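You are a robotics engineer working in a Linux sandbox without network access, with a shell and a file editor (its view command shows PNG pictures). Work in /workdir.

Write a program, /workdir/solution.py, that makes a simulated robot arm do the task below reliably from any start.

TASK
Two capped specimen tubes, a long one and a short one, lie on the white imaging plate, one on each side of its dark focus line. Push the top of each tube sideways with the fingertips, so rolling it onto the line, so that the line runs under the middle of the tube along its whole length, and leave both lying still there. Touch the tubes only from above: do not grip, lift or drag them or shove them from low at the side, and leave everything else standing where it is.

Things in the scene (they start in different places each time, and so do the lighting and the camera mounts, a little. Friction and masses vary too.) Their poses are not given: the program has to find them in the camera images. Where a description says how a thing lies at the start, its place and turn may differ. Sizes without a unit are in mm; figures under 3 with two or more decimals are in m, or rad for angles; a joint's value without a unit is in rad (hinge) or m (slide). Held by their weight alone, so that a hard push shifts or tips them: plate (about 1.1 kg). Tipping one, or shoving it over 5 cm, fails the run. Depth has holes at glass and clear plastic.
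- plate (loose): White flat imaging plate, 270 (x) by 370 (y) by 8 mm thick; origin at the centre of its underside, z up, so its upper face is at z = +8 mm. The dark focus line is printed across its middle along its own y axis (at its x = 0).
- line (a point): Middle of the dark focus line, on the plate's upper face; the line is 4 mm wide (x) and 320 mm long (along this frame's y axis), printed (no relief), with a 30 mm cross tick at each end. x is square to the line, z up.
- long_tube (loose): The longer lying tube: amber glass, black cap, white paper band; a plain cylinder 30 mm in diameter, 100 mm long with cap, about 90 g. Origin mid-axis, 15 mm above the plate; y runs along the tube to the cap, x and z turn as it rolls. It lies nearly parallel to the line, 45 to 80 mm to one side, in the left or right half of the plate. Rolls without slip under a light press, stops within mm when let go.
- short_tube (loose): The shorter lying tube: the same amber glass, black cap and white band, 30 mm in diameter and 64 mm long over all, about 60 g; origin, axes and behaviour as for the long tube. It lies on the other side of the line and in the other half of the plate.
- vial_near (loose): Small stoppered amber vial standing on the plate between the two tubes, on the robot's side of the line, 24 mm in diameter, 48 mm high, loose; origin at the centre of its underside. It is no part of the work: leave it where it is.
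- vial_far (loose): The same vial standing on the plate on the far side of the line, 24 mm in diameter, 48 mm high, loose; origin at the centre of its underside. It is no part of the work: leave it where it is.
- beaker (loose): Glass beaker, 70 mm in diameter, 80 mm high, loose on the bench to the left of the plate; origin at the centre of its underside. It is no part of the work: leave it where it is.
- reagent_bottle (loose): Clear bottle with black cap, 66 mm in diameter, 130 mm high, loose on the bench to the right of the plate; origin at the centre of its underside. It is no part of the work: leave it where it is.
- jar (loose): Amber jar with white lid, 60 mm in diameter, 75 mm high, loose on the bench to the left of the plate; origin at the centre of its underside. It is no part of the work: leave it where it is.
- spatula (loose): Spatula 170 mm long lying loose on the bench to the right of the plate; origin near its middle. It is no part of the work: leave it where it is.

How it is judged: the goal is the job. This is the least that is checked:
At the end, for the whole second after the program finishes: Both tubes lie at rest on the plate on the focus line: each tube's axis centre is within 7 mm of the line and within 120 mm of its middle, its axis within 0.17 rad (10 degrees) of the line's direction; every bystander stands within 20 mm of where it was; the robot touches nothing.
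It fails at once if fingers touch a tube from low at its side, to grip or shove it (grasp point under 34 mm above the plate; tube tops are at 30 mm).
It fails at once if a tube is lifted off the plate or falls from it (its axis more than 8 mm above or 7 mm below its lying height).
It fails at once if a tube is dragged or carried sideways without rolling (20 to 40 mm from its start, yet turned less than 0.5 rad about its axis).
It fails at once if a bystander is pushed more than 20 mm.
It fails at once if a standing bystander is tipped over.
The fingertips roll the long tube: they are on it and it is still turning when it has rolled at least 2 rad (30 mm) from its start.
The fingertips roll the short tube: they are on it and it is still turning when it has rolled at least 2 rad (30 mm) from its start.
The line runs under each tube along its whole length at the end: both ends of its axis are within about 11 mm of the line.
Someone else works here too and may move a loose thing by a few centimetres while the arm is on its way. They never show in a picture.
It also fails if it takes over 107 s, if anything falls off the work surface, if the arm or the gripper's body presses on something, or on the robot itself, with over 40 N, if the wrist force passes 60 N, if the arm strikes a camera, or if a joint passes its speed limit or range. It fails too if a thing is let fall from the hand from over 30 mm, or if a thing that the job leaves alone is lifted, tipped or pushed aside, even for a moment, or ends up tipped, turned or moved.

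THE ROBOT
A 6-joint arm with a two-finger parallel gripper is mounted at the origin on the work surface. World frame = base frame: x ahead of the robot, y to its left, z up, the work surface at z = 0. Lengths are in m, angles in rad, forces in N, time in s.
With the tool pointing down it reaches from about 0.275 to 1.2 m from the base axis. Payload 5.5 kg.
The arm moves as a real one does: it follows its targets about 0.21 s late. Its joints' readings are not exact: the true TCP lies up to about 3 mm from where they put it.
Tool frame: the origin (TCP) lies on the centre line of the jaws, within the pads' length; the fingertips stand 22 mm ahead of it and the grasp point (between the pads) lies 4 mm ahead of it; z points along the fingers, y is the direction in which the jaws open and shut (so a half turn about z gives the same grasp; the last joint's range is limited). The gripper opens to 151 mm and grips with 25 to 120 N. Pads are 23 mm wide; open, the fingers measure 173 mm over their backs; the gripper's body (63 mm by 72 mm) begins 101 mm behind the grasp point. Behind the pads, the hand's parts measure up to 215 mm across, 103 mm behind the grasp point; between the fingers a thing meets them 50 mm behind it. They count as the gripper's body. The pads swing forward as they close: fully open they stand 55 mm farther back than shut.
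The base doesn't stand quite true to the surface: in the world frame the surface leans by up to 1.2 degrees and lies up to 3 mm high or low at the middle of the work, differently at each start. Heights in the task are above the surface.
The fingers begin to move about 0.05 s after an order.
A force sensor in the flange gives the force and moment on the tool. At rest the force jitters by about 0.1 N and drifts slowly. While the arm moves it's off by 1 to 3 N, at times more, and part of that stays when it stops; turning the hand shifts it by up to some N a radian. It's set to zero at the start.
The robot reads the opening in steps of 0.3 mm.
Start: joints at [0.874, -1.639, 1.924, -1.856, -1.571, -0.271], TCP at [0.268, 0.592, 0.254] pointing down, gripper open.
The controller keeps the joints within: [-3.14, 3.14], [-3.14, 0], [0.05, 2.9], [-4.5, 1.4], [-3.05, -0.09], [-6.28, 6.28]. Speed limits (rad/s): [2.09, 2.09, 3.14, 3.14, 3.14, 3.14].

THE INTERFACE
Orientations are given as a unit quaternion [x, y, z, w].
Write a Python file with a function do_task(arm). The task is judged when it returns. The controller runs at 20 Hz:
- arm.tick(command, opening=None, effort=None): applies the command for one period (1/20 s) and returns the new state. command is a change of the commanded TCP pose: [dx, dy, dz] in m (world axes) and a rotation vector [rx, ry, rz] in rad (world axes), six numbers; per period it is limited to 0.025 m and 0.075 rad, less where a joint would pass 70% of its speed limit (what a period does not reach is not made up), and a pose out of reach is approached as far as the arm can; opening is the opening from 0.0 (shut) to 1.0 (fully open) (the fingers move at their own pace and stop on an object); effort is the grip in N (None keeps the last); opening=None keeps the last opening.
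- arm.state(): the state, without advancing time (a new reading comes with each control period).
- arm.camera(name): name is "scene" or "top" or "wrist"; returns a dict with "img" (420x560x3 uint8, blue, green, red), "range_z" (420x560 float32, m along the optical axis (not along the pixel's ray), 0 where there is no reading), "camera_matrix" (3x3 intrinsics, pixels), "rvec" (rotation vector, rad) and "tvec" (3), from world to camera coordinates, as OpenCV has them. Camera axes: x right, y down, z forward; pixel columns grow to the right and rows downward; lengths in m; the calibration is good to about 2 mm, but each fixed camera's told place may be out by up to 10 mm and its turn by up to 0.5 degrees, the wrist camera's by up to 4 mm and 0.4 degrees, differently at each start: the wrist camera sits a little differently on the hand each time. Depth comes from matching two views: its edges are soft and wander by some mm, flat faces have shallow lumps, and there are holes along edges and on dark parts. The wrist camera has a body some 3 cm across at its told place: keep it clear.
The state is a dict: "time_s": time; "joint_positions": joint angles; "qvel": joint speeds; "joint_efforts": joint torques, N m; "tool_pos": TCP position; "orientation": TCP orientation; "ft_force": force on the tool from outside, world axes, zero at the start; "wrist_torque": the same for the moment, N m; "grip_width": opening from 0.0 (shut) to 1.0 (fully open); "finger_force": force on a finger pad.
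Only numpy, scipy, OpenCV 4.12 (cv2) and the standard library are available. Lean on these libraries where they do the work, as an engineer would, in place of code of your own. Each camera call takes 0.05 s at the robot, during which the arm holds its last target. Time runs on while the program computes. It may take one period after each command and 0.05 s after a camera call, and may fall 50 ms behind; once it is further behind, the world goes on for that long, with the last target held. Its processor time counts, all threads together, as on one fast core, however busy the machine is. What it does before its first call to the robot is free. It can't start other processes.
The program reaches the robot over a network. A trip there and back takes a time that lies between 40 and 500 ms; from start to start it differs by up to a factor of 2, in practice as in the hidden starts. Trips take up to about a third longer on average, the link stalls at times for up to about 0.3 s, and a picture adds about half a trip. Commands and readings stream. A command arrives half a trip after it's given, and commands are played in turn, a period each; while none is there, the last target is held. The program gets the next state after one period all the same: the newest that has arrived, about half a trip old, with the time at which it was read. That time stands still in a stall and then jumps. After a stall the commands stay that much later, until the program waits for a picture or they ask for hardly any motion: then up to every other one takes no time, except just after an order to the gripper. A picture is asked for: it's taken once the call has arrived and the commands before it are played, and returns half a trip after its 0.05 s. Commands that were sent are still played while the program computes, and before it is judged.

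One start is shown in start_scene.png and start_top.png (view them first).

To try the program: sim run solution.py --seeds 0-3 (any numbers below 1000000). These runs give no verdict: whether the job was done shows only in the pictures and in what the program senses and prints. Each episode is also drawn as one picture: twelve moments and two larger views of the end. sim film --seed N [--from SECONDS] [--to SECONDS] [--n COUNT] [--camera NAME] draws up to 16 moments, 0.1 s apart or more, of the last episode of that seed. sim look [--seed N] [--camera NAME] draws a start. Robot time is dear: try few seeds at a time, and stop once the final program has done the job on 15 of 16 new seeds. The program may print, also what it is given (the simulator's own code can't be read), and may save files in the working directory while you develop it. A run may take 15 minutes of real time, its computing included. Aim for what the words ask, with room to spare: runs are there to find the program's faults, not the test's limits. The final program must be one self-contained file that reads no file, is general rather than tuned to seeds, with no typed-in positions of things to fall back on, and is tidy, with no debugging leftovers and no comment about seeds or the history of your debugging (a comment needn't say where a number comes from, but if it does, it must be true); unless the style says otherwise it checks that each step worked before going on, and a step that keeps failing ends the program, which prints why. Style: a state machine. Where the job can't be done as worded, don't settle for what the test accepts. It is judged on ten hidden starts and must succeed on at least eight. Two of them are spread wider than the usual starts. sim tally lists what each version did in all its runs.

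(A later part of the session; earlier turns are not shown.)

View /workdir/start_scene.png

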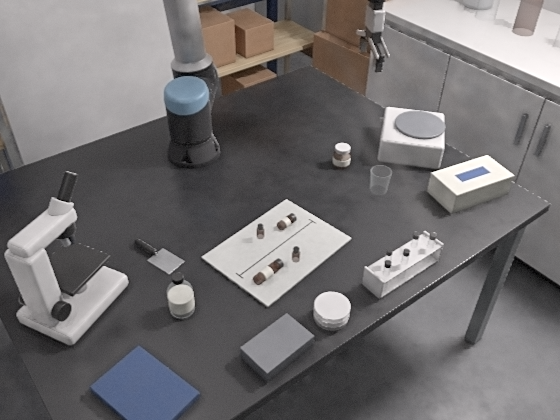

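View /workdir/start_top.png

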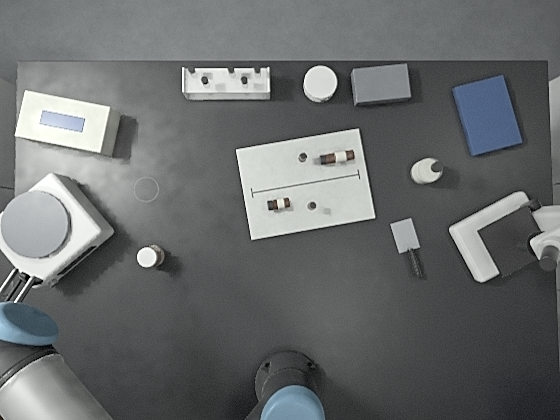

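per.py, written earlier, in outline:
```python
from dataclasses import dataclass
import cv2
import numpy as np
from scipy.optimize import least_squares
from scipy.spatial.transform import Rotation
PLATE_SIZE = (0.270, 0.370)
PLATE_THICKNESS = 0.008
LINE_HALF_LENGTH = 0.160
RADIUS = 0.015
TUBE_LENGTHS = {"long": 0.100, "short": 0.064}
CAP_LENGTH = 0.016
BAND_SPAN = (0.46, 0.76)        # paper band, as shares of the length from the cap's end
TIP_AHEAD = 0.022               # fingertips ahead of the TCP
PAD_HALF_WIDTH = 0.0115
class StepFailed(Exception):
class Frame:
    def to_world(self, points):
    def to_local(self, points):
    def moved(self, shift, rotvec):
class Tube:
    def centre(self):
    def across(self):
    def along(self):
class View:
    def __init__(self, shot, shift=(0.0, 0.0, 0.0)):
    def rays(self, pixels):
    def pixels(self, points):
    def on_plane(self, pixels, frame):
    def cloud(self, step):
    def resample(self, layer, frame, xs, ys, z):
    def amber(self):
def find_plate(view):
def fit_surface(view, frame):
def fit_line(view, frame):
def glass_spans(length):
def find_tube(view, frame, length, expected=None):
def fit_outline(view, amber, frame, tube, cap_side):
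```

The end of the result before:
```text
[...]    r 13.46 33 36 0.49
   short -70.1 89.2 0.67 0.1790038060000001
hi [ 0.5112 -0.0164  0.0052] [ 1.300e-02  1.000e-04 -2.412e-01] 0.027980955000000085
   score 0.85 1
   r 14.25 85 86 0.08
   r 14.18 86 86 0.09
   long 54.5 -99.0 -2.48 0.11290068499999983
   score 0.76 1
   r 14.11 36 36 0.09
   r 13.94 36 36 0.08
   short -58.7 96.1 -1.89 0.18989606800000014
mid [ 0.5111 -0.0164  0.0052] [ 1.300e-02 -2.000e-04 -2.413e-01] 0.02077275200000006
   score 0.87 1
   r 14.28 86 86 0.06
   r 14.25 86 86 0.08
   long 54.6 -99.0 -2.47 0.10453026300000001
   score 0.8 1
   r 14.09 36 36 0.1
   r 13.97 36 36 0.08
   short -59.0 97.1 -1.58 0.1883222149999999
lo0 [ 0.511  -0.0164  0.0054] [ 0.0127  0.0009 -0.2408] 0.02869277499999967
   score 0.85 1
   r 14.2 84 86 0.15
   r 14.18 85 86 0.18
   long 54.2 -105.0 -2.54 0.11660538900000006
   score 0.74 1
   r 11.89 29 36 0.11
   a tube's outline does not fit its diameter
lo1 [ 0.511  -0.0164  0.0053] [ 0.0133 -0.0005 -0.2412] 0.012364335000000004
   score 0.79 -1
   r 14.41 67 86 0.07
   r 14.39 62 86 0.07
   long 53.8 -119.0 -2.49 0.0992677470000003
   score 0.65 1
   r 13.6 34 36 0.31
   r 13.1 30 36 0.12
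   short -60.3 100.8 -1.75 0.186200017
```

```bash
cd /workdir; cat per.py > p2.py; cat >> p2.py <<'E'
import pickle,time
Rot=Rotation
def do_task(arm):
    s=arm.state(); P=np.array(s['tool_pos']); Q=Rot.from_quat(s['orientation'])
    out=[]; log=[]; OP=[0.]; tag=['']
    def tick(c):
        nonlocal P,Q
        s=arm.tick(c,opening=OP[0]); P=P+c[:3]; Q=Rot.from_rotvec(c[3:])*Q
        log.append((tag[0],s,P.copy())); return s
    def wait(n):
        for i in range(n): s=tick(np.zeros(6))
        return s
    def move(tip,yaw,T=None):
        q=Rot.from_matrix(F.axes)*Rot.from_euler('z',yaw)*Rot.from_euler('x',np.pi); r=(q*Q.inv()).as_rotvec()
        d=F.to_world(np.array(tip)+[0,0,TIP_AHEAD])-P
        n=int((T or max(np.linalg.norm(d)/.3,np.linalg.norm(r)/.8,.4)*1.5)*20)
        u=np.linspace(0,1,n+1); u=u*u*(3-2*u)
        for k in np.diff(u): tick(np.r_[d*k,r*k])
    def snap(n,t):
        c=arm.camera(n); out.append((t,c,arm.state())); return View(c)
    F=find_plate(snap('top','top'))
    move([-.07,0,.17],0); wait(8); v=snap('wrist','hi'); F=fit_line(v,fit_surface(v,F))
    T=find_tube(v,F,.1); print(T, find_tube(v,F,.064))
    def look():
        nonlocal T
        tag[0]='look'
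        move(T.centre+[-.025,0,.035],T.yaw); wait(8); v=snap('wrist','look'); T=find_tube(v,fit_line(v,F),.1,T); print(arm.state()['time_s'],T)
    move(T.centre+[-.025,0,.06],T.yaw)
    for k,(op,tw,fz) in enumerate([(0,0,6),(0,1,6),(.35,1,6)]):
        OP[0]=op; look(); sg=-np.sign(T.x)
        a=T.centre-sg*.008*T.across+[0,0,.015]
        move(a+[0,0,.006],T.yaw); wait(12); f0=np.mean([l[1]['ft_force'] for l in log[-4:]],0)
        tag[0]='down%d'%k; z=.006
        while z>-.008:
            s=tick(np.r_[-F.axes[:,2]*.0001,0,0,0]); z-=.0001
            if s['ft_force'][2]-f0[2]>fz: break
        s=wait(15); print('z',z,s['ft_force']-f0,s['grip_width'])
        snap('wrist','press')
        tag[0]='roll%d'%k
        b=a+sg*.032*T.across+[0,0,z]; yaw=T.yaw+tw*.05
        move(b,yaw,2.); wait(12); snap('wrist','press'); tag[0]='up%d'%k; move(b+[0,0,.015],yaw,.6)
        T.x+=sg*.016
    look()
    pickle.dump((out,log,F.origin,F.axes),open('d/p2_%d.pkl'%int(time.time()*1000),'wb'))
E
sim run p2.py --seeds 2; python3 -c "import matplotlib" ; cat > t2.py <<'E'
import pickle,glob,numpy as np
out,log,o,A=pickle.load(open(sorted(glob.glob('d/p2_*'))[-1],'rb'))
for i,(t,s,P) in enumerate(log):
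  if t[:2] in('do','ro','up') and i%3==0: print(t,round(s['time_s'],2),((P-o)@A*1e3).round(2),((s['tool_pos']-o)@A*1e3).round(2),(s['ft_force']@A).round(1),round(s['grip_width'],3))
E
python3 t2.py
```

```text
seed 2: ran (40.54 s, 0.2 s of it while the program computed)
  peaks (forces smoothed over 0.04 s; joint_speed as a share of its limit): {'wrist_N': 12.46, 'joint_speed': 0.33}
  printed:
    Tube(length=0.1, x=np.float64(0.05448449425029545), y=np.float64(-0.09900144171042108), yaw=np.float64(-0.04591012286430101)) Tube(length=0.064, x=np.float64(-0.05878847607832446), y=np.float64(0.09699846884283456), yaw=np.float64(-0.03224454105805744))
    6.1 Tube(length=0.1, x=np.float64(0.05457400903911958), y=np.float64(-0.09600120601934363), yaw=np.float64(-0.04537166857930077))
    z -0.0007000000000000025 [ 1.49886493  1.39336583 11.5907789 ] 0.0
    16.325 Tube(length=0.1, x=np.float64(0.03798449903809617), y=np.float64(-0.09500163113943236), yaw=np.float64(-0.04448349830737938))
    z -0.0007000000000000025 [ 0.83196327  2.13967272 11.77059744] 0.0
    26.575 Tube(length=0.1, x=np.float64(0.02243733185052027), y=np.float64(-0.0940022388256005), yaw=np.float64(-0.04715003447399288))
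    z -0.005400000000000004 [ 0.25074277  1.97438219 12.28761677] 0.35070954907161805
    39.125 Tube(length=0.1, x=np.float64(0.005995573607025671), y=np.float64(-0.09300232730609198), yaw=np.float64(0.007229774307563305))
seed 2 drawn, picture: /workdir/pics/film_4_2.png
1 run
down0 7.45 [ 62.57 -96.36  57.7 ] [ 62.55 -96.36  58.06] [-2.2 -1.2  0.2] -0.0
down0 7.6 [ 62.57 -96.36  57.4 ] [ 62.61 -96.37  58.  ] [-2.4 -1.1  0.4] -0.0
down0 7.75 [ 62.57 -96.36  57.1 ] [ 62.61 -96.35  57.75] [-2.3 -1.2 -0.1] -0.0
down0 7.9 [ 62.57 -96.36  56.8 ] [ 62.59 -96.32  57.47] [-2.5 -1.3 -0.2] 0.0
down0 8.05 [ 62.57 -96.36  56.5 ] [ 62.61 -96.35  57.19] [-1.8 -1.3  0.3] 0.0
down0 8.2 [ 62.57 -96.36  56.2 ] [ 62.6  -96.36  56.89] [-1.7 -1.1  0.5] -0.0
down0 8.35 [ 62.57 -96.36  55.9 ] [ 62.6  -96.36  56.59] [-1.7 -1.1  0.6] 0.0
down0 8.5 [ 62.57 -96.36  55.6 ] [ 62.59 -96.33  56.29] [-1.4 -1.2  0.1] 0.0
down0 8.65 [ 62.57 -96.36  55.3 ] [ 62.57 -96.34  55.95] [-1.3 -1.4  0.1] 0.0
down0 8.8 [ 62.57 -96.36  55.  ] [ 62.57 -96.34  55.65] [-1.5 -1.5  0.1] 0.0
down0 8.95 [ 62.57 -96.36  54.7 ] [ 62.61 -96.35  55.39] [-1.3 -1.3 -0. ] 0.0
down0 9.1 [ 62.57 -96.36  54.4 ] [ 62.61 -96.36  55.08] [-1.3 -1.2  0.2] 0.0
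down0 9.25 [ 62.57 -96.36  54.1 ] [ 62.58 -96.33  54.77] [-1.1 -1.5  0.1] 0.0
down0 9.4 [ 62.57 -96.36  53.8 ] [ 62.61 -96.35  54.49] [-1.4 -1.3  0.3] -0.0
down0 9.55 [ 62.57 -96.36  53.5 ] [ 62.58 -96.33  54.17] [-1.7 -1.4  0.4] -0.0
down0 9.7 [ 62.57 -96.36  53.2 ] [ 62.57 -96.32  53.87] [-1.5 -1.4  0.6] -0.0
down0 9.85 [ 62.57 -96.36  52.9 ] [ 62.61 -96.35  53.6 ] [-1.5 -1.6  0.5] -0.0
down0 10.0 [ 62.57 -96.36  52.6 ] [ 62.56 -96.37  53.25] [-1.6 -1.4  0.4] 0.0
down0 10.15 [ 62.57 -96.36  52.3 ] [ 62.56 -96.33  52.97] [-1.3 -1.5  0.1] 0.0
down0 10.3 [ 62.57 -96.36  52.  ] [ 62.6  -96.36  52.69] [-1.2 -1.6  0.1] 0.0
down0 10.45 [ 62.57 -96.36  51.7 ] [ 62.71 -96.37  52.48] [-1.4 -1.1  2.3] 0.0
down0 10.6 [ 62.57 -96.36  51.4 ] [ 62.92 -96.38  52.36] [-1.7 -0.8  5.5] 0.0
down0 10.75 [ 62.57 -96.36  51.3 ] [ 63.2  -96.44  52.3 ] [-1.2  0.1  7.9] 0.0
down0 10.9 [ 62.57 -96.36  51.3 ] [ 63.38 -96.47  52.21] [-1.2  0.3 10.9] 0.0
down0 11.05 [ 62.57 -96.36  51.3 ] [ 63.54 -96.51  52.22] [-1.1  0.4 11.5] 0.0
down0 11.2 [ 62.57 -96.36  51.3 ] [ 63.56 -96.49  52.22] [-1.3  0.7 12.2] 0.0
down0 11.35 [ 62.57 -96.36  51.3 ] [ 63.57 -96.5   52.17] [-1.   0.5 12.2] 0.0
roll0 11.74 [ 62.33 -96.35  51.3 ] [ 63.61 -96.47  52.23] [-1.5  0.3 12.1] 0.0
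roll0 11.89 [ 61.19 -96.3   51.3 ] [ 63.56 -96.5   52.21] [-1.1  0.3 11.6] 0.0
roll0 12.04 [ 59.24 -96.21  51.3 ] [ 63.23 -96.53  52.21] [-0.9 -0.3 11.7] 0.0
roll0 12.19 [ 56.64 -96.1   51.3 ] [ 62.21 -96.51  52.24] [-1.1  0.4 11.7] 0.0
roll0 12.34 [ 53.56 -95.96  51.3 ] [ 60.41 -96.42  52.2 ] [-0.5  0.1 11.4] 0.0
roll0 12.49 [ 50.15 -95.8   51.3 ] [ 57.99 -96.3   52.19] [-0.5 -0.2 11.2] 0.0
roll0 12.64 [ 46.58 -95.64  51.3 ] [ 55.06 -96.15  52.23] [-1.2 -0.2 11.8] 0.0
roll0 12.79 [ 43.01 -95.48  51.3 ] [ 51.75 -95.99  52.19] [-1.   0.5 11.2] 0.0
roll0 12.94 [ 39.61 -95.32  51.3 ] [ 48.24 -95.8   52.16] [-0.8  0.3 11.4] 0.0
roll0 13.09 [ 36.52 -95.18  51.3 ] [ 44.7  -95.65  52.15] [-0.8  0.8 11.1] 0.0
roll0 13.24 [ 33.92 -95.06  51.3 ] [ 41.32 -95.51  52.17] [-1.2  0.6 10.7] 0.0
roll0 13.39 [ 31.97 -94.98  51.3 ] [ 38.19 -95.32  52.15] [-0.7  0.7 11. ] 0.0
roll0 13.54 [ 30.83 -94.92  51.3 ] [ 35.56 -95.22  52.15] [-1.5  0.7 11. ] 0.0
roll0 13.69 [ 30.6  -94.91  51.3 ] [ 33.53 -95.12  52.14] [-0.6  0.8 10.6] 0.0
roll0 13.84 [ 30.6  -94.91  51.3 ] [ 32.24 -95.05  52.11] [-0.6  0.7 10.2] 0.0
roll0 13.99 [ 30.6  -94.91  51.3 ] [ 31.73 -95.02  52.1 ] [-0.7  1.  10.2] 0.0
roll0 14.14 [ 30.6  -94.91  51.3 ] [ 31.56 -95.02  52.08] [-0.8  1.  10.5] 0.0
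up0 14.53 [ 30.6  -94.91  51.6 ] [ 31.52 -95.02  52.08] [-0.9  0.9  9.9] 0.0
up0 14.68 [ 30.6  -94.91  55.19] [ 31.51 -95.01  52.1 ] [-0.6  0.6  9.7] 0.0
up0 14.83 [ 30.6  -94.91  60.66] [ 30.99 -94.99  52.51] [-1.  -1.2 -0.3] 0.0
up0 14.98 [ 30.6  -94.91  65.19] [ 30.59 -94.88  55.18] [-1.6 -1.2 -0.2] 0.0
down1 17.62 [ 45.98 -95.36  57.8 ] [ 45.9  -95.36  58.07] [-1.6 -1.3 -0.1] -0.0
down1 17.77 [ 45.98 -95.36  57.5 ] [ 45.98 -95.32  58.02] [-1.6 -1.4 -0. ] 0.0
down1 17.93 [ 45.98 -95.36  57.2 ] [ 46.01 -95.34  57.86] [-1.9 -1.4 -0. ] -0.0
down1 18.07 [ 45.98 -95.36  56.9 ] [ 46.   -95.33  57.56] [-1.4 -1.2  0. ] -0.0
down1 18.23 [ 45.98 -95.36  56.6 ] [ 45.98 -95.32  57.25] [-1.5 -1.3  0.4] 0.0
down1 18.38 [ 45.98 -95.36  56.3 ] [ 46.01 -95.35  56.97] [-1.5 -0.9  0.3] 0.0
down1 18.52 [ 45.98 -95.36  56.  ] [ 45.99 -95.35  56.69] [-1.9 -0.8  0.2] 0.0
down1 18.68 [ 45.98 -95.36  55.7 ] [ 46.   -95.33  56.39] [-1.5 -1.3  0.4] 0.0
down1 18.82 [ 45.98 -95.36  55.4 ] [ 45.99 -95.31  56.05] [-1.5 -0.9  0.3] 0.0
down1 18.98 [ 45.98 -95.36  55.1 ] [ 46.03 -95.34  55.8 ] [-1.7 -0.6  0.2] 0.0
down1 19.12 [ 45.98 -95.36  54.8 ] [ 45.98 -95.35  55.46] [-1.6 -0.9  0.4] 0.0
down1 19.27 [ 45.98 -95.36  54.5 ] [ 46.01 -95.36  55.19] [-1.7 -1.2  0.2] -0.0
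down1 19.43 [ 45.98 -95.36  54.2 ] [ 46.01 -95.34  54.9 ] [-1.5 -1.   0.1] 0.0
down1 19.57 [ 45.98 -95.36  53.9 ] [ 46.02 -95.33  54.59] [-1.8 -0.6  0. ] 0.0
down1 19.73 [ 45.98 -95.36  53.6 ] [ 45.99 -95.35  54.27] [-1.5 -1.3  0.3] 0.0
down1 19.88 [ 45.98 -95.36  53.3 ] [ 45.98 -95.32  53.95] [-1.6 -0.8  0.3] 0.0
down1 20.02 [ 45.98 -95.36  53.  ] [ 45.98 -95.34  53.68] [-1.4 -0.9  0.4] 0.0
down1 20.18 [ 45.98 -95.36  52.7 ] [ 46.   -95.37  53.37] [-1.6 -1.1 -0.1] 0.0
down1 20.32 [ 45.98 -95.36  52.4 ] [ 46.03 -95.36  53.11] [-1.5 -1.1  0.1] 0.0
down1 20.48 [ 45.98 -95.36  52.1 ] [ 46.   -95.34  52.76] [-1.3 -1.2  0. ] -0.0
down1 20.62 [ 45.98 -95.36  51.8 ] [ 46.05 -95.33  52.5 ] [-1.7 -1.3  0.8] 0.0
down1 20.77 [ 45.98 -95.36  51.5 ] [ 46.24 -95.37  52.37] [-1.7 -0.4  3.8] 0.0
down1 20.93 [ 45.98 -95.36  51.3 ] [ 46.48 -95.42  52.29] [-1.6  0.2  6.9] 0.0
down1 21.07 [ 45.98 -95.36  51.3 ] [ 46.74 -95.46  52.25] [-1.3  0.9  9.8] 0.0
down1 21.23 [ 45.98 -95.36  51.3 ] [ 46.9  -95.47  52.21] [-1.8  0.6 11.3] 0.0
down1 21.38 [ 45.98 -95.36  51.3 ] [ 46.93 -95.5   52.17] [-1.7  1.3 11.3] 0.0
down1 21.52 [ 45.98 -95.36  51.3 ] [ 46.97 -95.49  52.22] [-1.7  0.9 11.6] 0.0
roll1 21.92 [ 45.92 -95.35  51.3 ] [ 46.98 -95.48  52.18] [-1.3  1.  11.6] 0.0
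roll1 22.07 [ 45.08 -95.32  51.3 ] [ 46.99 -95.51  52.19] [-1.4  0.9 11.7] 0.0
roll1 22.22 [ 43.38 -95.24  51.3 ] [ 46.8  -95.48  52.17] [-1.   1.2 11.5] 0.0
roll1 22.37 [ 40.98 -95.14  51.3 ] [ 46.   -95.49  52.16] [-1.   0.5 11.5] 0.0
roll1 22.52 [ 38.04 -95.    51.3 ] [ 44.5  -95.42  52.18] [-0.9  0.2 11.1] 0.0
roll1 22.67 [ 34.72 -94.86  51.3 ] [ 42.25 -95.31  52.18] [-1.   0.5 11.1] 0.0
roll1 22.82 [ 31.19 -94.7   51.3 ] [ 39.46 -95.17  52.18] [-0.7  0.9 11.8] 0.0
roll1 22.97 [ 27.6  -94.54  51.3 ] [ 36.27 -95.02  52.16] [-1.1  0.3 11. ] 0.0
roll1 23.12 [ 24.12 -94.38  51.3 ] [ 32.82 -94.91  52.16] [-1.1 -0.3 11.1] 0.0
roll1 23.27 [ 20.91 -94.24  51.3 ] [ 29.27 -94.75  52.15] [-0.6  0.3 10.8] 0.0
roll1 23.42 [ 18.14 -94.12  51.3 ] [ 25.81 -94.63  52.15] [-1.1  0.1 10.7] 0.0
roll1 23.57 [ 15.95 -94.02  51.3 ] [ 22.62 -94.47  52.15] [-0.6 -0.4 10.8] 0.0
roll1 23.72 [ 14.52 -93.96  51.3 ] [ 19.79 -94.36  52.13] [-1.1 -0.5 10.8] 0.0
roll1 23.87 [ 14.01 -93.93  51.3 ] [ 17.53 -94.25  52.13] [-0.5 -0.6 10.7] 0.0
roll1 24.02 [ 14.01 -93.93  51.3 ] [ 15.91 -94.17  52.09] [-0.9 -0.3  9.9] 0.0
roll1 24.17 [ 14.01 -93.93  51.3 ] [ 15.19 -94.16  52.06] [-0.8 -0.2  9.9] 0.0
roll1 24.32 [ 14.01 -93.93  51.3 ] [ 14.93 -94.15  52.02] [-0.9 -0.6  9.7] 0.0
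roll1 24.47 [ 14.01 -93.93  51.3 ] [ 14.9  -94.14  52.07] [-0.8 -0.7  9.9] 0.0
up1 24.88 [ 14.01 -93.93  53.64] [ 14.84 -94.12  52.03] [-0.9 -0.3  9.9] 0.0
up1 25.03 [ 14.01 -93.93  58.8 ] [ 14.65 -94.11  52.23] [-0.8 -1.3  4.6] 0.0
up1 25.18 [ 14.01 -93.93  63.96] [ 13.97 -93.91  53.93] [-0.6 -0.8 -0.8] -0.0
up1 25.33 [ 14.01 -93.93  66.3 ] [ 14.02 -93.93  58.2 ] [-1.1 -1.6 -0.6] 0.0
down2 27.82 [ 30.43 -94.38  57.9 ] [ 30.33 -94.37  58.07] [-1.7 -1.   0.3] 0.351
down2 27.98 [ 30.43 -94.38  57.6 ] [ 30.39 -94.38  58.01] [-1.5 -1.1  0.5] 0.351
down2 28.12 [ 30.43 -94.38  57.3 ] [ 30.45 -94.37  57.9 ] [-1.7 -1.   0.1] 0.351
down2 28.27 [ 30.43 -94.38  57.  ] [ 30.49 -94.37  57.67] [-1.7 -1.4  0.4] 0.351
down2 28.43 [ 30.43 -94.38  56.7 ] [ 30.47 -94.37  57.39] [-1.1 -1.   0.4] 0.351
down2 28.57 [ 30.43 -94.38  56.4 ] [ 30.44 -94.37  57.07] [-1.4 -1.4  0.6] 0.351
down2 28.73 [ 30.43 -94.38  56.1 ] [ 30.43 -94.38  56.76] [-1.1 -1.3  0.6] 0.351
down2 28.88 [ 30.43 -94.38  55.8 ] [ 30.44 -94.38  56.48] [-1.1 -1.1  0.4] 0.351
down2 29.02 [ 30.43 -94.38  55.5 ] [ 30.46 -94.36  56.18] [-1.3 -1.2  0.3] 0.351
down2 29.18 [ 30.43 -94.38  55.2 ] [ 30.47 -94.37  55.88] [-1.4 -1.5  0.6] 0.351
down2 29.32 [ 30.43 -94.38  54.9 ] [ 30.46 -94.36  55.61] [-1.2 -1.4  0.1] 0.351
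down2 29.48 [ 30.43 -94.38  54.6 ] [ 30.44 -94.38  55.28] [-1.4 -1.   0.7] 0.351
down2 29.62 [ 30.43 -94.38  54.3 ] [ 30.48 -94.37  55.02] [-1.5 -1.8  0.5] 0.351
down2 29.77 [ 30.43 -94.38  54.  ] [ 30.45 -94.36  54.7 ] [-1.8 -1.4  0.3] 0.351
down2 29.93 [ 30.43 -94.38  53.7 ] [ 30.45 -94.39  54.38] [-1.6 -1.7  0.6] 0.351
down2 30.07 [ 30.43 -94.38  53.4 ] [ 30.45 -94.37  54.08] [-1.4 -1.8  0.3] 0.351
down2 30.23 [ 30.43 -94.38  53.1 ] [ 30.45 -94.36  53.77] [-1.6 -1.1  0.7] 0.351
down2 30.38 [ 30.43 -94.38  52.8 ] [ 30.47 -94.36  53.5 ] [-1.6 -1.2  0.4] 0.351
down2 30.52 [ 30.43 -94.38  52.5 ] [ 30.46 -94.4   53.19] [-2.  -1.4  0.1] 0.351
down2 30.68 [ 30.43 -94.38  52.2 ] [ 30.42 -94.37  52.85] [-1.5 -1.1  0.5] 0.351
down2 30.82 [ 30.43 -94.38  51.9 ] [ 30.45 -94.37  52.57] [-1.6 -1.3  0.5] 0.351
down2 30.98 [ 30.43 -94.38  51.6 ] [ 30.47 -94.37  52.3 ] [-1.6 -1.3  0.4] 0.351
down2 31.12 [ 30.43 -94.38  51.3 ] [ 30.47 -94.38  51.98] [-1.4 -1.6  0.1] 0.351
down2 31.27 [ 30.43 -94.38  51.  ] [ 30.42 -94.34  51.64] [-1.1 -1.5  0.4] 0.351
down2 31.43 [ 30.43 -94.38  50.7 ] [ 30.44 -94.38  51.37] [-1.3 -1.   0.5] 0.351
down2 31.57 [ 30.43 -94.38  50.4 ] [ 30.45 -94.36  51.08] [-1.2 -1.5  0. ] 0.351
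down2 31.73 [ 30.43 -94.38  50.1 ] [ 30.5  -94.38  50.83] [-1.6 -1.   0.5] 0.351
down2 31.88 [ 30.43 -94.38  49.8 ] [ 30.43 -94.36  50.46] [-1.6 -1.1 -0. ] 0.351
down2 32.02 [ 30.43 -94.38  49.5 ] [ 30.44 -94.38  50.2 ] [-1.6 -0.8  0.3] 0.351
down2 32.17 [ 30.43 -94.38  49.2 ] [ 30.45 -94.35  49.9 ] [-1.7 -1.   0.2] 0.351
down2 32.33 [ 30.43 -94.38  48.9 ] [ 30.44 -94.33  49.57] [-1.2 -0.9  0.4] 0.351
down2 32.48 [ 30.43 -94.38  48.6 ] [ 30.44 -94.37  49.28] [-1.6 -1.   0.5] 0.351
down2 32.62 [ 30.43 -94.38  48.3 ] [ 30.49 -94.38  49.02] [-2.  -1.7  0.3] 0.351
down2 32.77 [ 30.43 -94.38  48.  ] [ 30.47 -94.36  48.66] [-1.6 -1.3  0.7] 0.351
down2 32.92 [ 30.43 -94.38  47.7 ] [ 30.48 -94.4   48.4 ] [-1.4 -1.3  0.6] 0.351
down2 33.08 [ 30.43 -94.38  47.4 ] [ 30.44 -94.39  48.08] [-1.5 -1.4  0.7] 0.351
down2 33.23 [ 30.43 -94.38  47.1 ] [ 30.56 -94.38  47.88] [-1.9 -1.2  1.9] 0.351
down2 33.38 [ 30.43 -94.38  46.8 ] [ 30.77 -94.39  47.73] [-1.8 -0.8  4.8] 0.351
down2 33.52 [ 30.43 -94.38  46.6 ] [ 30.95 -94.4   47.58] [-2.  -0.1  7.6] 0.351
down2 33.67 [ 30.43 -94.38  46.6 ] [ 31.22 -94.44  47.55] [-1.7  0.3 10.3] 0.351
down2 33.83 [ 30.43 -94.38  46.6 ] [ 31.38 -94.51  47.51] [-1.6  1.3 12.4] 0.351
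down2 33.98 [ 30.43 -94.38  46.6 ] [ 31.43 -94.47  47.5 ] [-1.4  0.4 12.7] 0.351
down2 34.12 [ 30.43 -94.38  46.6 ] [ 31.44 -94.44  47.47] [-1.6  0.7 12.9] 0.351
roll2 34.51 [ 30.37 -94.38  46.6 ] [ 31.48 -94.47  47.51] [-1.6  1.  12.8] 0.351
roll2 34.66 [ 29.53 -94.34  46.6 ] [ 31.47 -94.51  47.49] [-1.5  0.8 12.4] 0.351
roll2 34.81 [ 27.83 -94.26  46.6 ] [ 31.29 -94.5   47.49] [-1.1  0.3 12.4] 0.351
roll2 34.96 [ 25.43 -94.14  46.6 ] [ 30.45 -94.51  47.47] [-1.2  0.1 11.8] 0.351
roll2 35.11 [ 22.49 -94.    46.6 ] [ 28.98 -94.47  47.5 ] [-1.  -0.3 11.4] 0.351
roll2 35.26 [ 19.18 -93.85  46.6 ] [ 26.74 -94.39  47.49] [-0.1 -0.7 11.6] 0.351
roll2 35.41 [ 15.64 -93.68  46.6 ] [ 23.97 -94.31  47.52] [-1.  -1.3 11.4] 0.351
roll2 35.56 [ 12.06 -93.51  46.6 ] [ 20.72 -94.15  47.46] [-1.  -1.6 11. ] 0.351
roll2 35.71 [  8.58 -93.35  46.6 ] [ 17.33 -94.04  47.49] [-0.7 -1.5 10.9] 0.351
roll2 35.86 [  5.37 -93.2   46.6 ] [ 13.76 -93.84  47.46] [-0.4 -1.8 11.3] 0.351
roll2 36.01 [  2.59 -93.07  46.6 ] [ 10.32 -93.71  47.48] [-0.7 -1.6 11. ] 0.351
roll2 36.16 [  0.41 -92.96  46.6 ] [  7.12 -93.6   47.51] [-1.6 -1.7 10.5] 0.351
roll2 36.31 [ -1.02 -92.9   46.6 ] [  4.31 -93.46  47.49] [-1.1 -2.1 10.7] 0.351
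roll2 36.46 [ -1.54 -92.87  46.6 ] [  2.05 -93.36  47.49] [-1.2 -2.9 11.1] 0.351
roll2 36.61 [ -1.54 -92.87  46.6 ] [  0.48 -93.3   47.46] [-1.  -2.7 10.2] 0.351
roll2 36.76 [ -1.54 -92.87  46.6 ] [ -0.24 -93.24  47.43] [-1.1 -2.3 10.4] 0.351
roll2 36.91 [ -1.54 -92.87  46.6 ] [ -0.46 -93.26  47.45] [-0.8 -2.8 10.3] 0.351
roll2 37.06 [ -1.54 -92.87  46.6 ] [ -0.55 -93.24  47.43] [-1.  -2.3 10.3] 0.351
up2 37.44 [ -1.54 -92.87  48.94] [ -0.57 -93.23  47.45] [-1.  -2.6 10.4] 0.351
up2 37.59 [ -1.54 -92.87  54.1 ] [ -0.81 -93.16  47.6 ] [-0.5 -2.6  5.6] 0.351
up2 37.74 [ -1.54 -92.87  59.26] [ -1.52 -92.85  49.26] [-0.9 -1.3 -0.8] 0.351
up2 37.89 [ -1.54 -92.87  61.6 ] [ -1.51 -92.86  53.51] [-1.5 -1.5  0.1] 0.351
Traceback (most recent call last):
  File "<string>", line 1, in <module>
    import matplotlib
ModuleNotFoundError: No module named 'matplotlib'
```

```bash
cd /workdir; cat > t3.py <<'E'
import pickle,glob
from per import *
np.set_printoptions(linewidth=220,precision=1,suppress=True)
for f in sorted(glob.glob('d/p1*')):
  o=pickle.load(open(f,'rb'))
  for t,c,s in o[1:3]:
    v=View(c); H=Frame(s['tool_pos'],Rotation.from_quat(s['orientation']).as_matrix())
    xs=np.arange(.003,.021,.001); g=v.resample(v.grey,H,xs,np.arange(-.004,.0041,.001),.022).mean(1)
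    print(t,g.round())
    P=H.to_local(v.cloud(1)); P=P[(abs(P[:,1])<.005)&(abs(P[:,0])<.03)]
    print('  x by z',[(z,round(np.median(P[abs(P[:,2]-z/1e3)<.003,0])*1e3,1),(abs(P[:,2]-z/1e3)<.003).sum()) for z in range(-32,30,6) if (abs(P[:,2]-z/1e3)<.003).any()].__repr__().replace('np.float64','').replace('np.int64',''))
out,log,o,A=pickle.load(open(sorted(glob.glob('d/p2_*'))[-1],'rb'))
for i,(t,s,P) in enumerate(log):
  if t in('down2','roll2','up2','down0') and i%8==0: print(t,(s['ft_force']@A),(s['wrist_torque']@A*1e3))
cv2.imwrite('d/b.png',np.vstack([np.hstack([c['img'] for t,c,s in out if t=='look']),np.hstack([c['img'] for t,c,s in out if t=='press'][2:])]))
E
python3 t3.py
```

View /workdir/d/b.png

```text
hi [126. 127. 126. 125. 121. 130. 199. 212. 208. 207. 206. 206. 206. 205. 206. 207. 208. 209.]
  x by z [(-26, (-3.0), (47)), (-20, (1.8), (194)), (-14, (0.4), (228)), (-8, (9.5), (48)), (-2, (9.2), (45)), (4, (9.4), (36)), (10, (9.1), (32)), (16, (9.1), (20)), (22, (8.0), (6)), (28, (6.8), (1))]
mid [124. 124. 125. 125. 120. 128. 194. 211. 207. 204. 205. 206. 205. 204. 202. 203. 204. 205.]
  x by z [(-26, (-0.6), (47)), (-20, (1.7), (201)), (-14, (0.8), (219)), (-8, (9.3), (50)), (-2, (9.2), (45)), (4, (9.6), (36)), (10, (9.3), (30)), (16, (9.2), (20)), (22, (8.1), (5)), (28, (6.0), (4))]
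hi [113. 112. 111. 105. 127. 204. 225. 219. 216. 214. 213. 214. 214. 211. 211. 210. 212. 211.]
  x by z [(-26, (-2.0), (7)), (-20, (-1.8), (227)), (-14, (0.3), (230)), (-8, (8.0), (47)), (-2, (8.1), (37)), (4, (8.1), (39)), (10, (8.0), (40)), (16, (8.2), (19)), (22, (6.8), (5)), (28, (5.7), (2))]
mid [111. 111. 111. 110. 127. 149. 125. 109. 113. 123. 130. 134. 145. 152. 151. 149. 142. 142.]
  x by z [(-26, (-2.3), (2)), (-20, (-0.8), (207)), (-14, (0.2), (225)), (-8, (8.1), (40)), (-2, (7.9), (47)), (4, (7.9), (36)), (10, (8.0), (36)), (16, (7.8), (24)), (22, (7.0), (6)), (28, (5.4), (1))]
down0 [-2.3 -1.4  0.2] [-12.  -20.8 -38.4]
down0 [-1.8 -1.3  0.3] [-33.4 -22.5 -19.2]
down0 [-1.5 -1.3  0.2] [-28.8 -12.7 -28.1]
down0 [-1.4 -1.3  0.1] [-24.7 -16.  -21.7]
down0 [-1.1 -1.5  0.1] [ -6.3 -30.3 -18.4]
down0 [-1.5 -1.6  0.4] [-22.9 -18.3 -20.3]
down0 [-1.3 -1.6  0.6] [-20.6 -28.7 -23.9]
down0 [-1.4 -1.1  2.3] [100.7  -8.8 -13.2]
down0 [-1.2 -0.  10.1] [597.8  30.  -10.9]
down0 [-1.5  0.7 11.5] [769.1  39.7 -31.6]
down2 [-1.6 -1.1 -0.1] [-24.9 -21.9 -10.8]
down2 [-1.6 -1.3  0.5] [-19.  -20.1 -21.9]
down2 [-1.1 -1.3  0.6] [-30.2 -14.9 -16.9]
down2 [-1.1 -1.4  0.4] [-32.5 -25.3 -22. ]
down2 [-1.6 -1.6  0.5] [-18.3 -10.1 -24. ]
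down2 [-1.6 -1.7  0.6] [-34.4 -21.5 -30.5]
down2 [-1.1 -1.5  0.7] [-21.7 -20.3 -24.6]
down2 [-1.4 -1.3  0.6] [-26.4 -21.2 -13.1]
down2 [-1.4 -1.6  0.1] [-27.1 -32.4 -15.7]
down2 [-1.1 -0.9  0.3] [-23.2 -20.  -21.9]
down2 [-1.3 -0.6  0.5] [-31.8 -10.5 -17.8]
down2 [-1.2 -0.9  0.4] [-23.2 -16.4 -11.9]
down2 [-1.8 -1.1  0.7] [-25.4 -22.8 -13.1]
down2 [-1.9 -1.6  0.5] [-10.  -25.7 -20.8]
down2 [-2.  -0.1  7.6] [649.4  -3.1 -27.3]
down2 [-1.8  0.9 12.4] [1032.6    4.3  -20.8]
roll2 [-1.3  0.8 12.5] [1049.5    8.1  -26.8]
roll2 [-1.2  0.1 11.8] [731.5 -57.4 -56.9]
roll2 [-1.1 -0.9 11.3] [321.1 -69.  -31.8]
roll2 [-0.5 -1.8 10.5] [ 59.4 -82.6 -45.4]
roll2 [-1.6 -1.7 10.5] [-115.3 -112.   -58.6]
roll2 [-1.3 -2.2 10. ] [-221.3  -86.9  -49.6]
roll2 [-0.8 -2.7 10.5] [-249.8  -42.8  -40.2]
up2 [-0.5 -2.6  5.6] [-264.   -51.9  -30.7]
```

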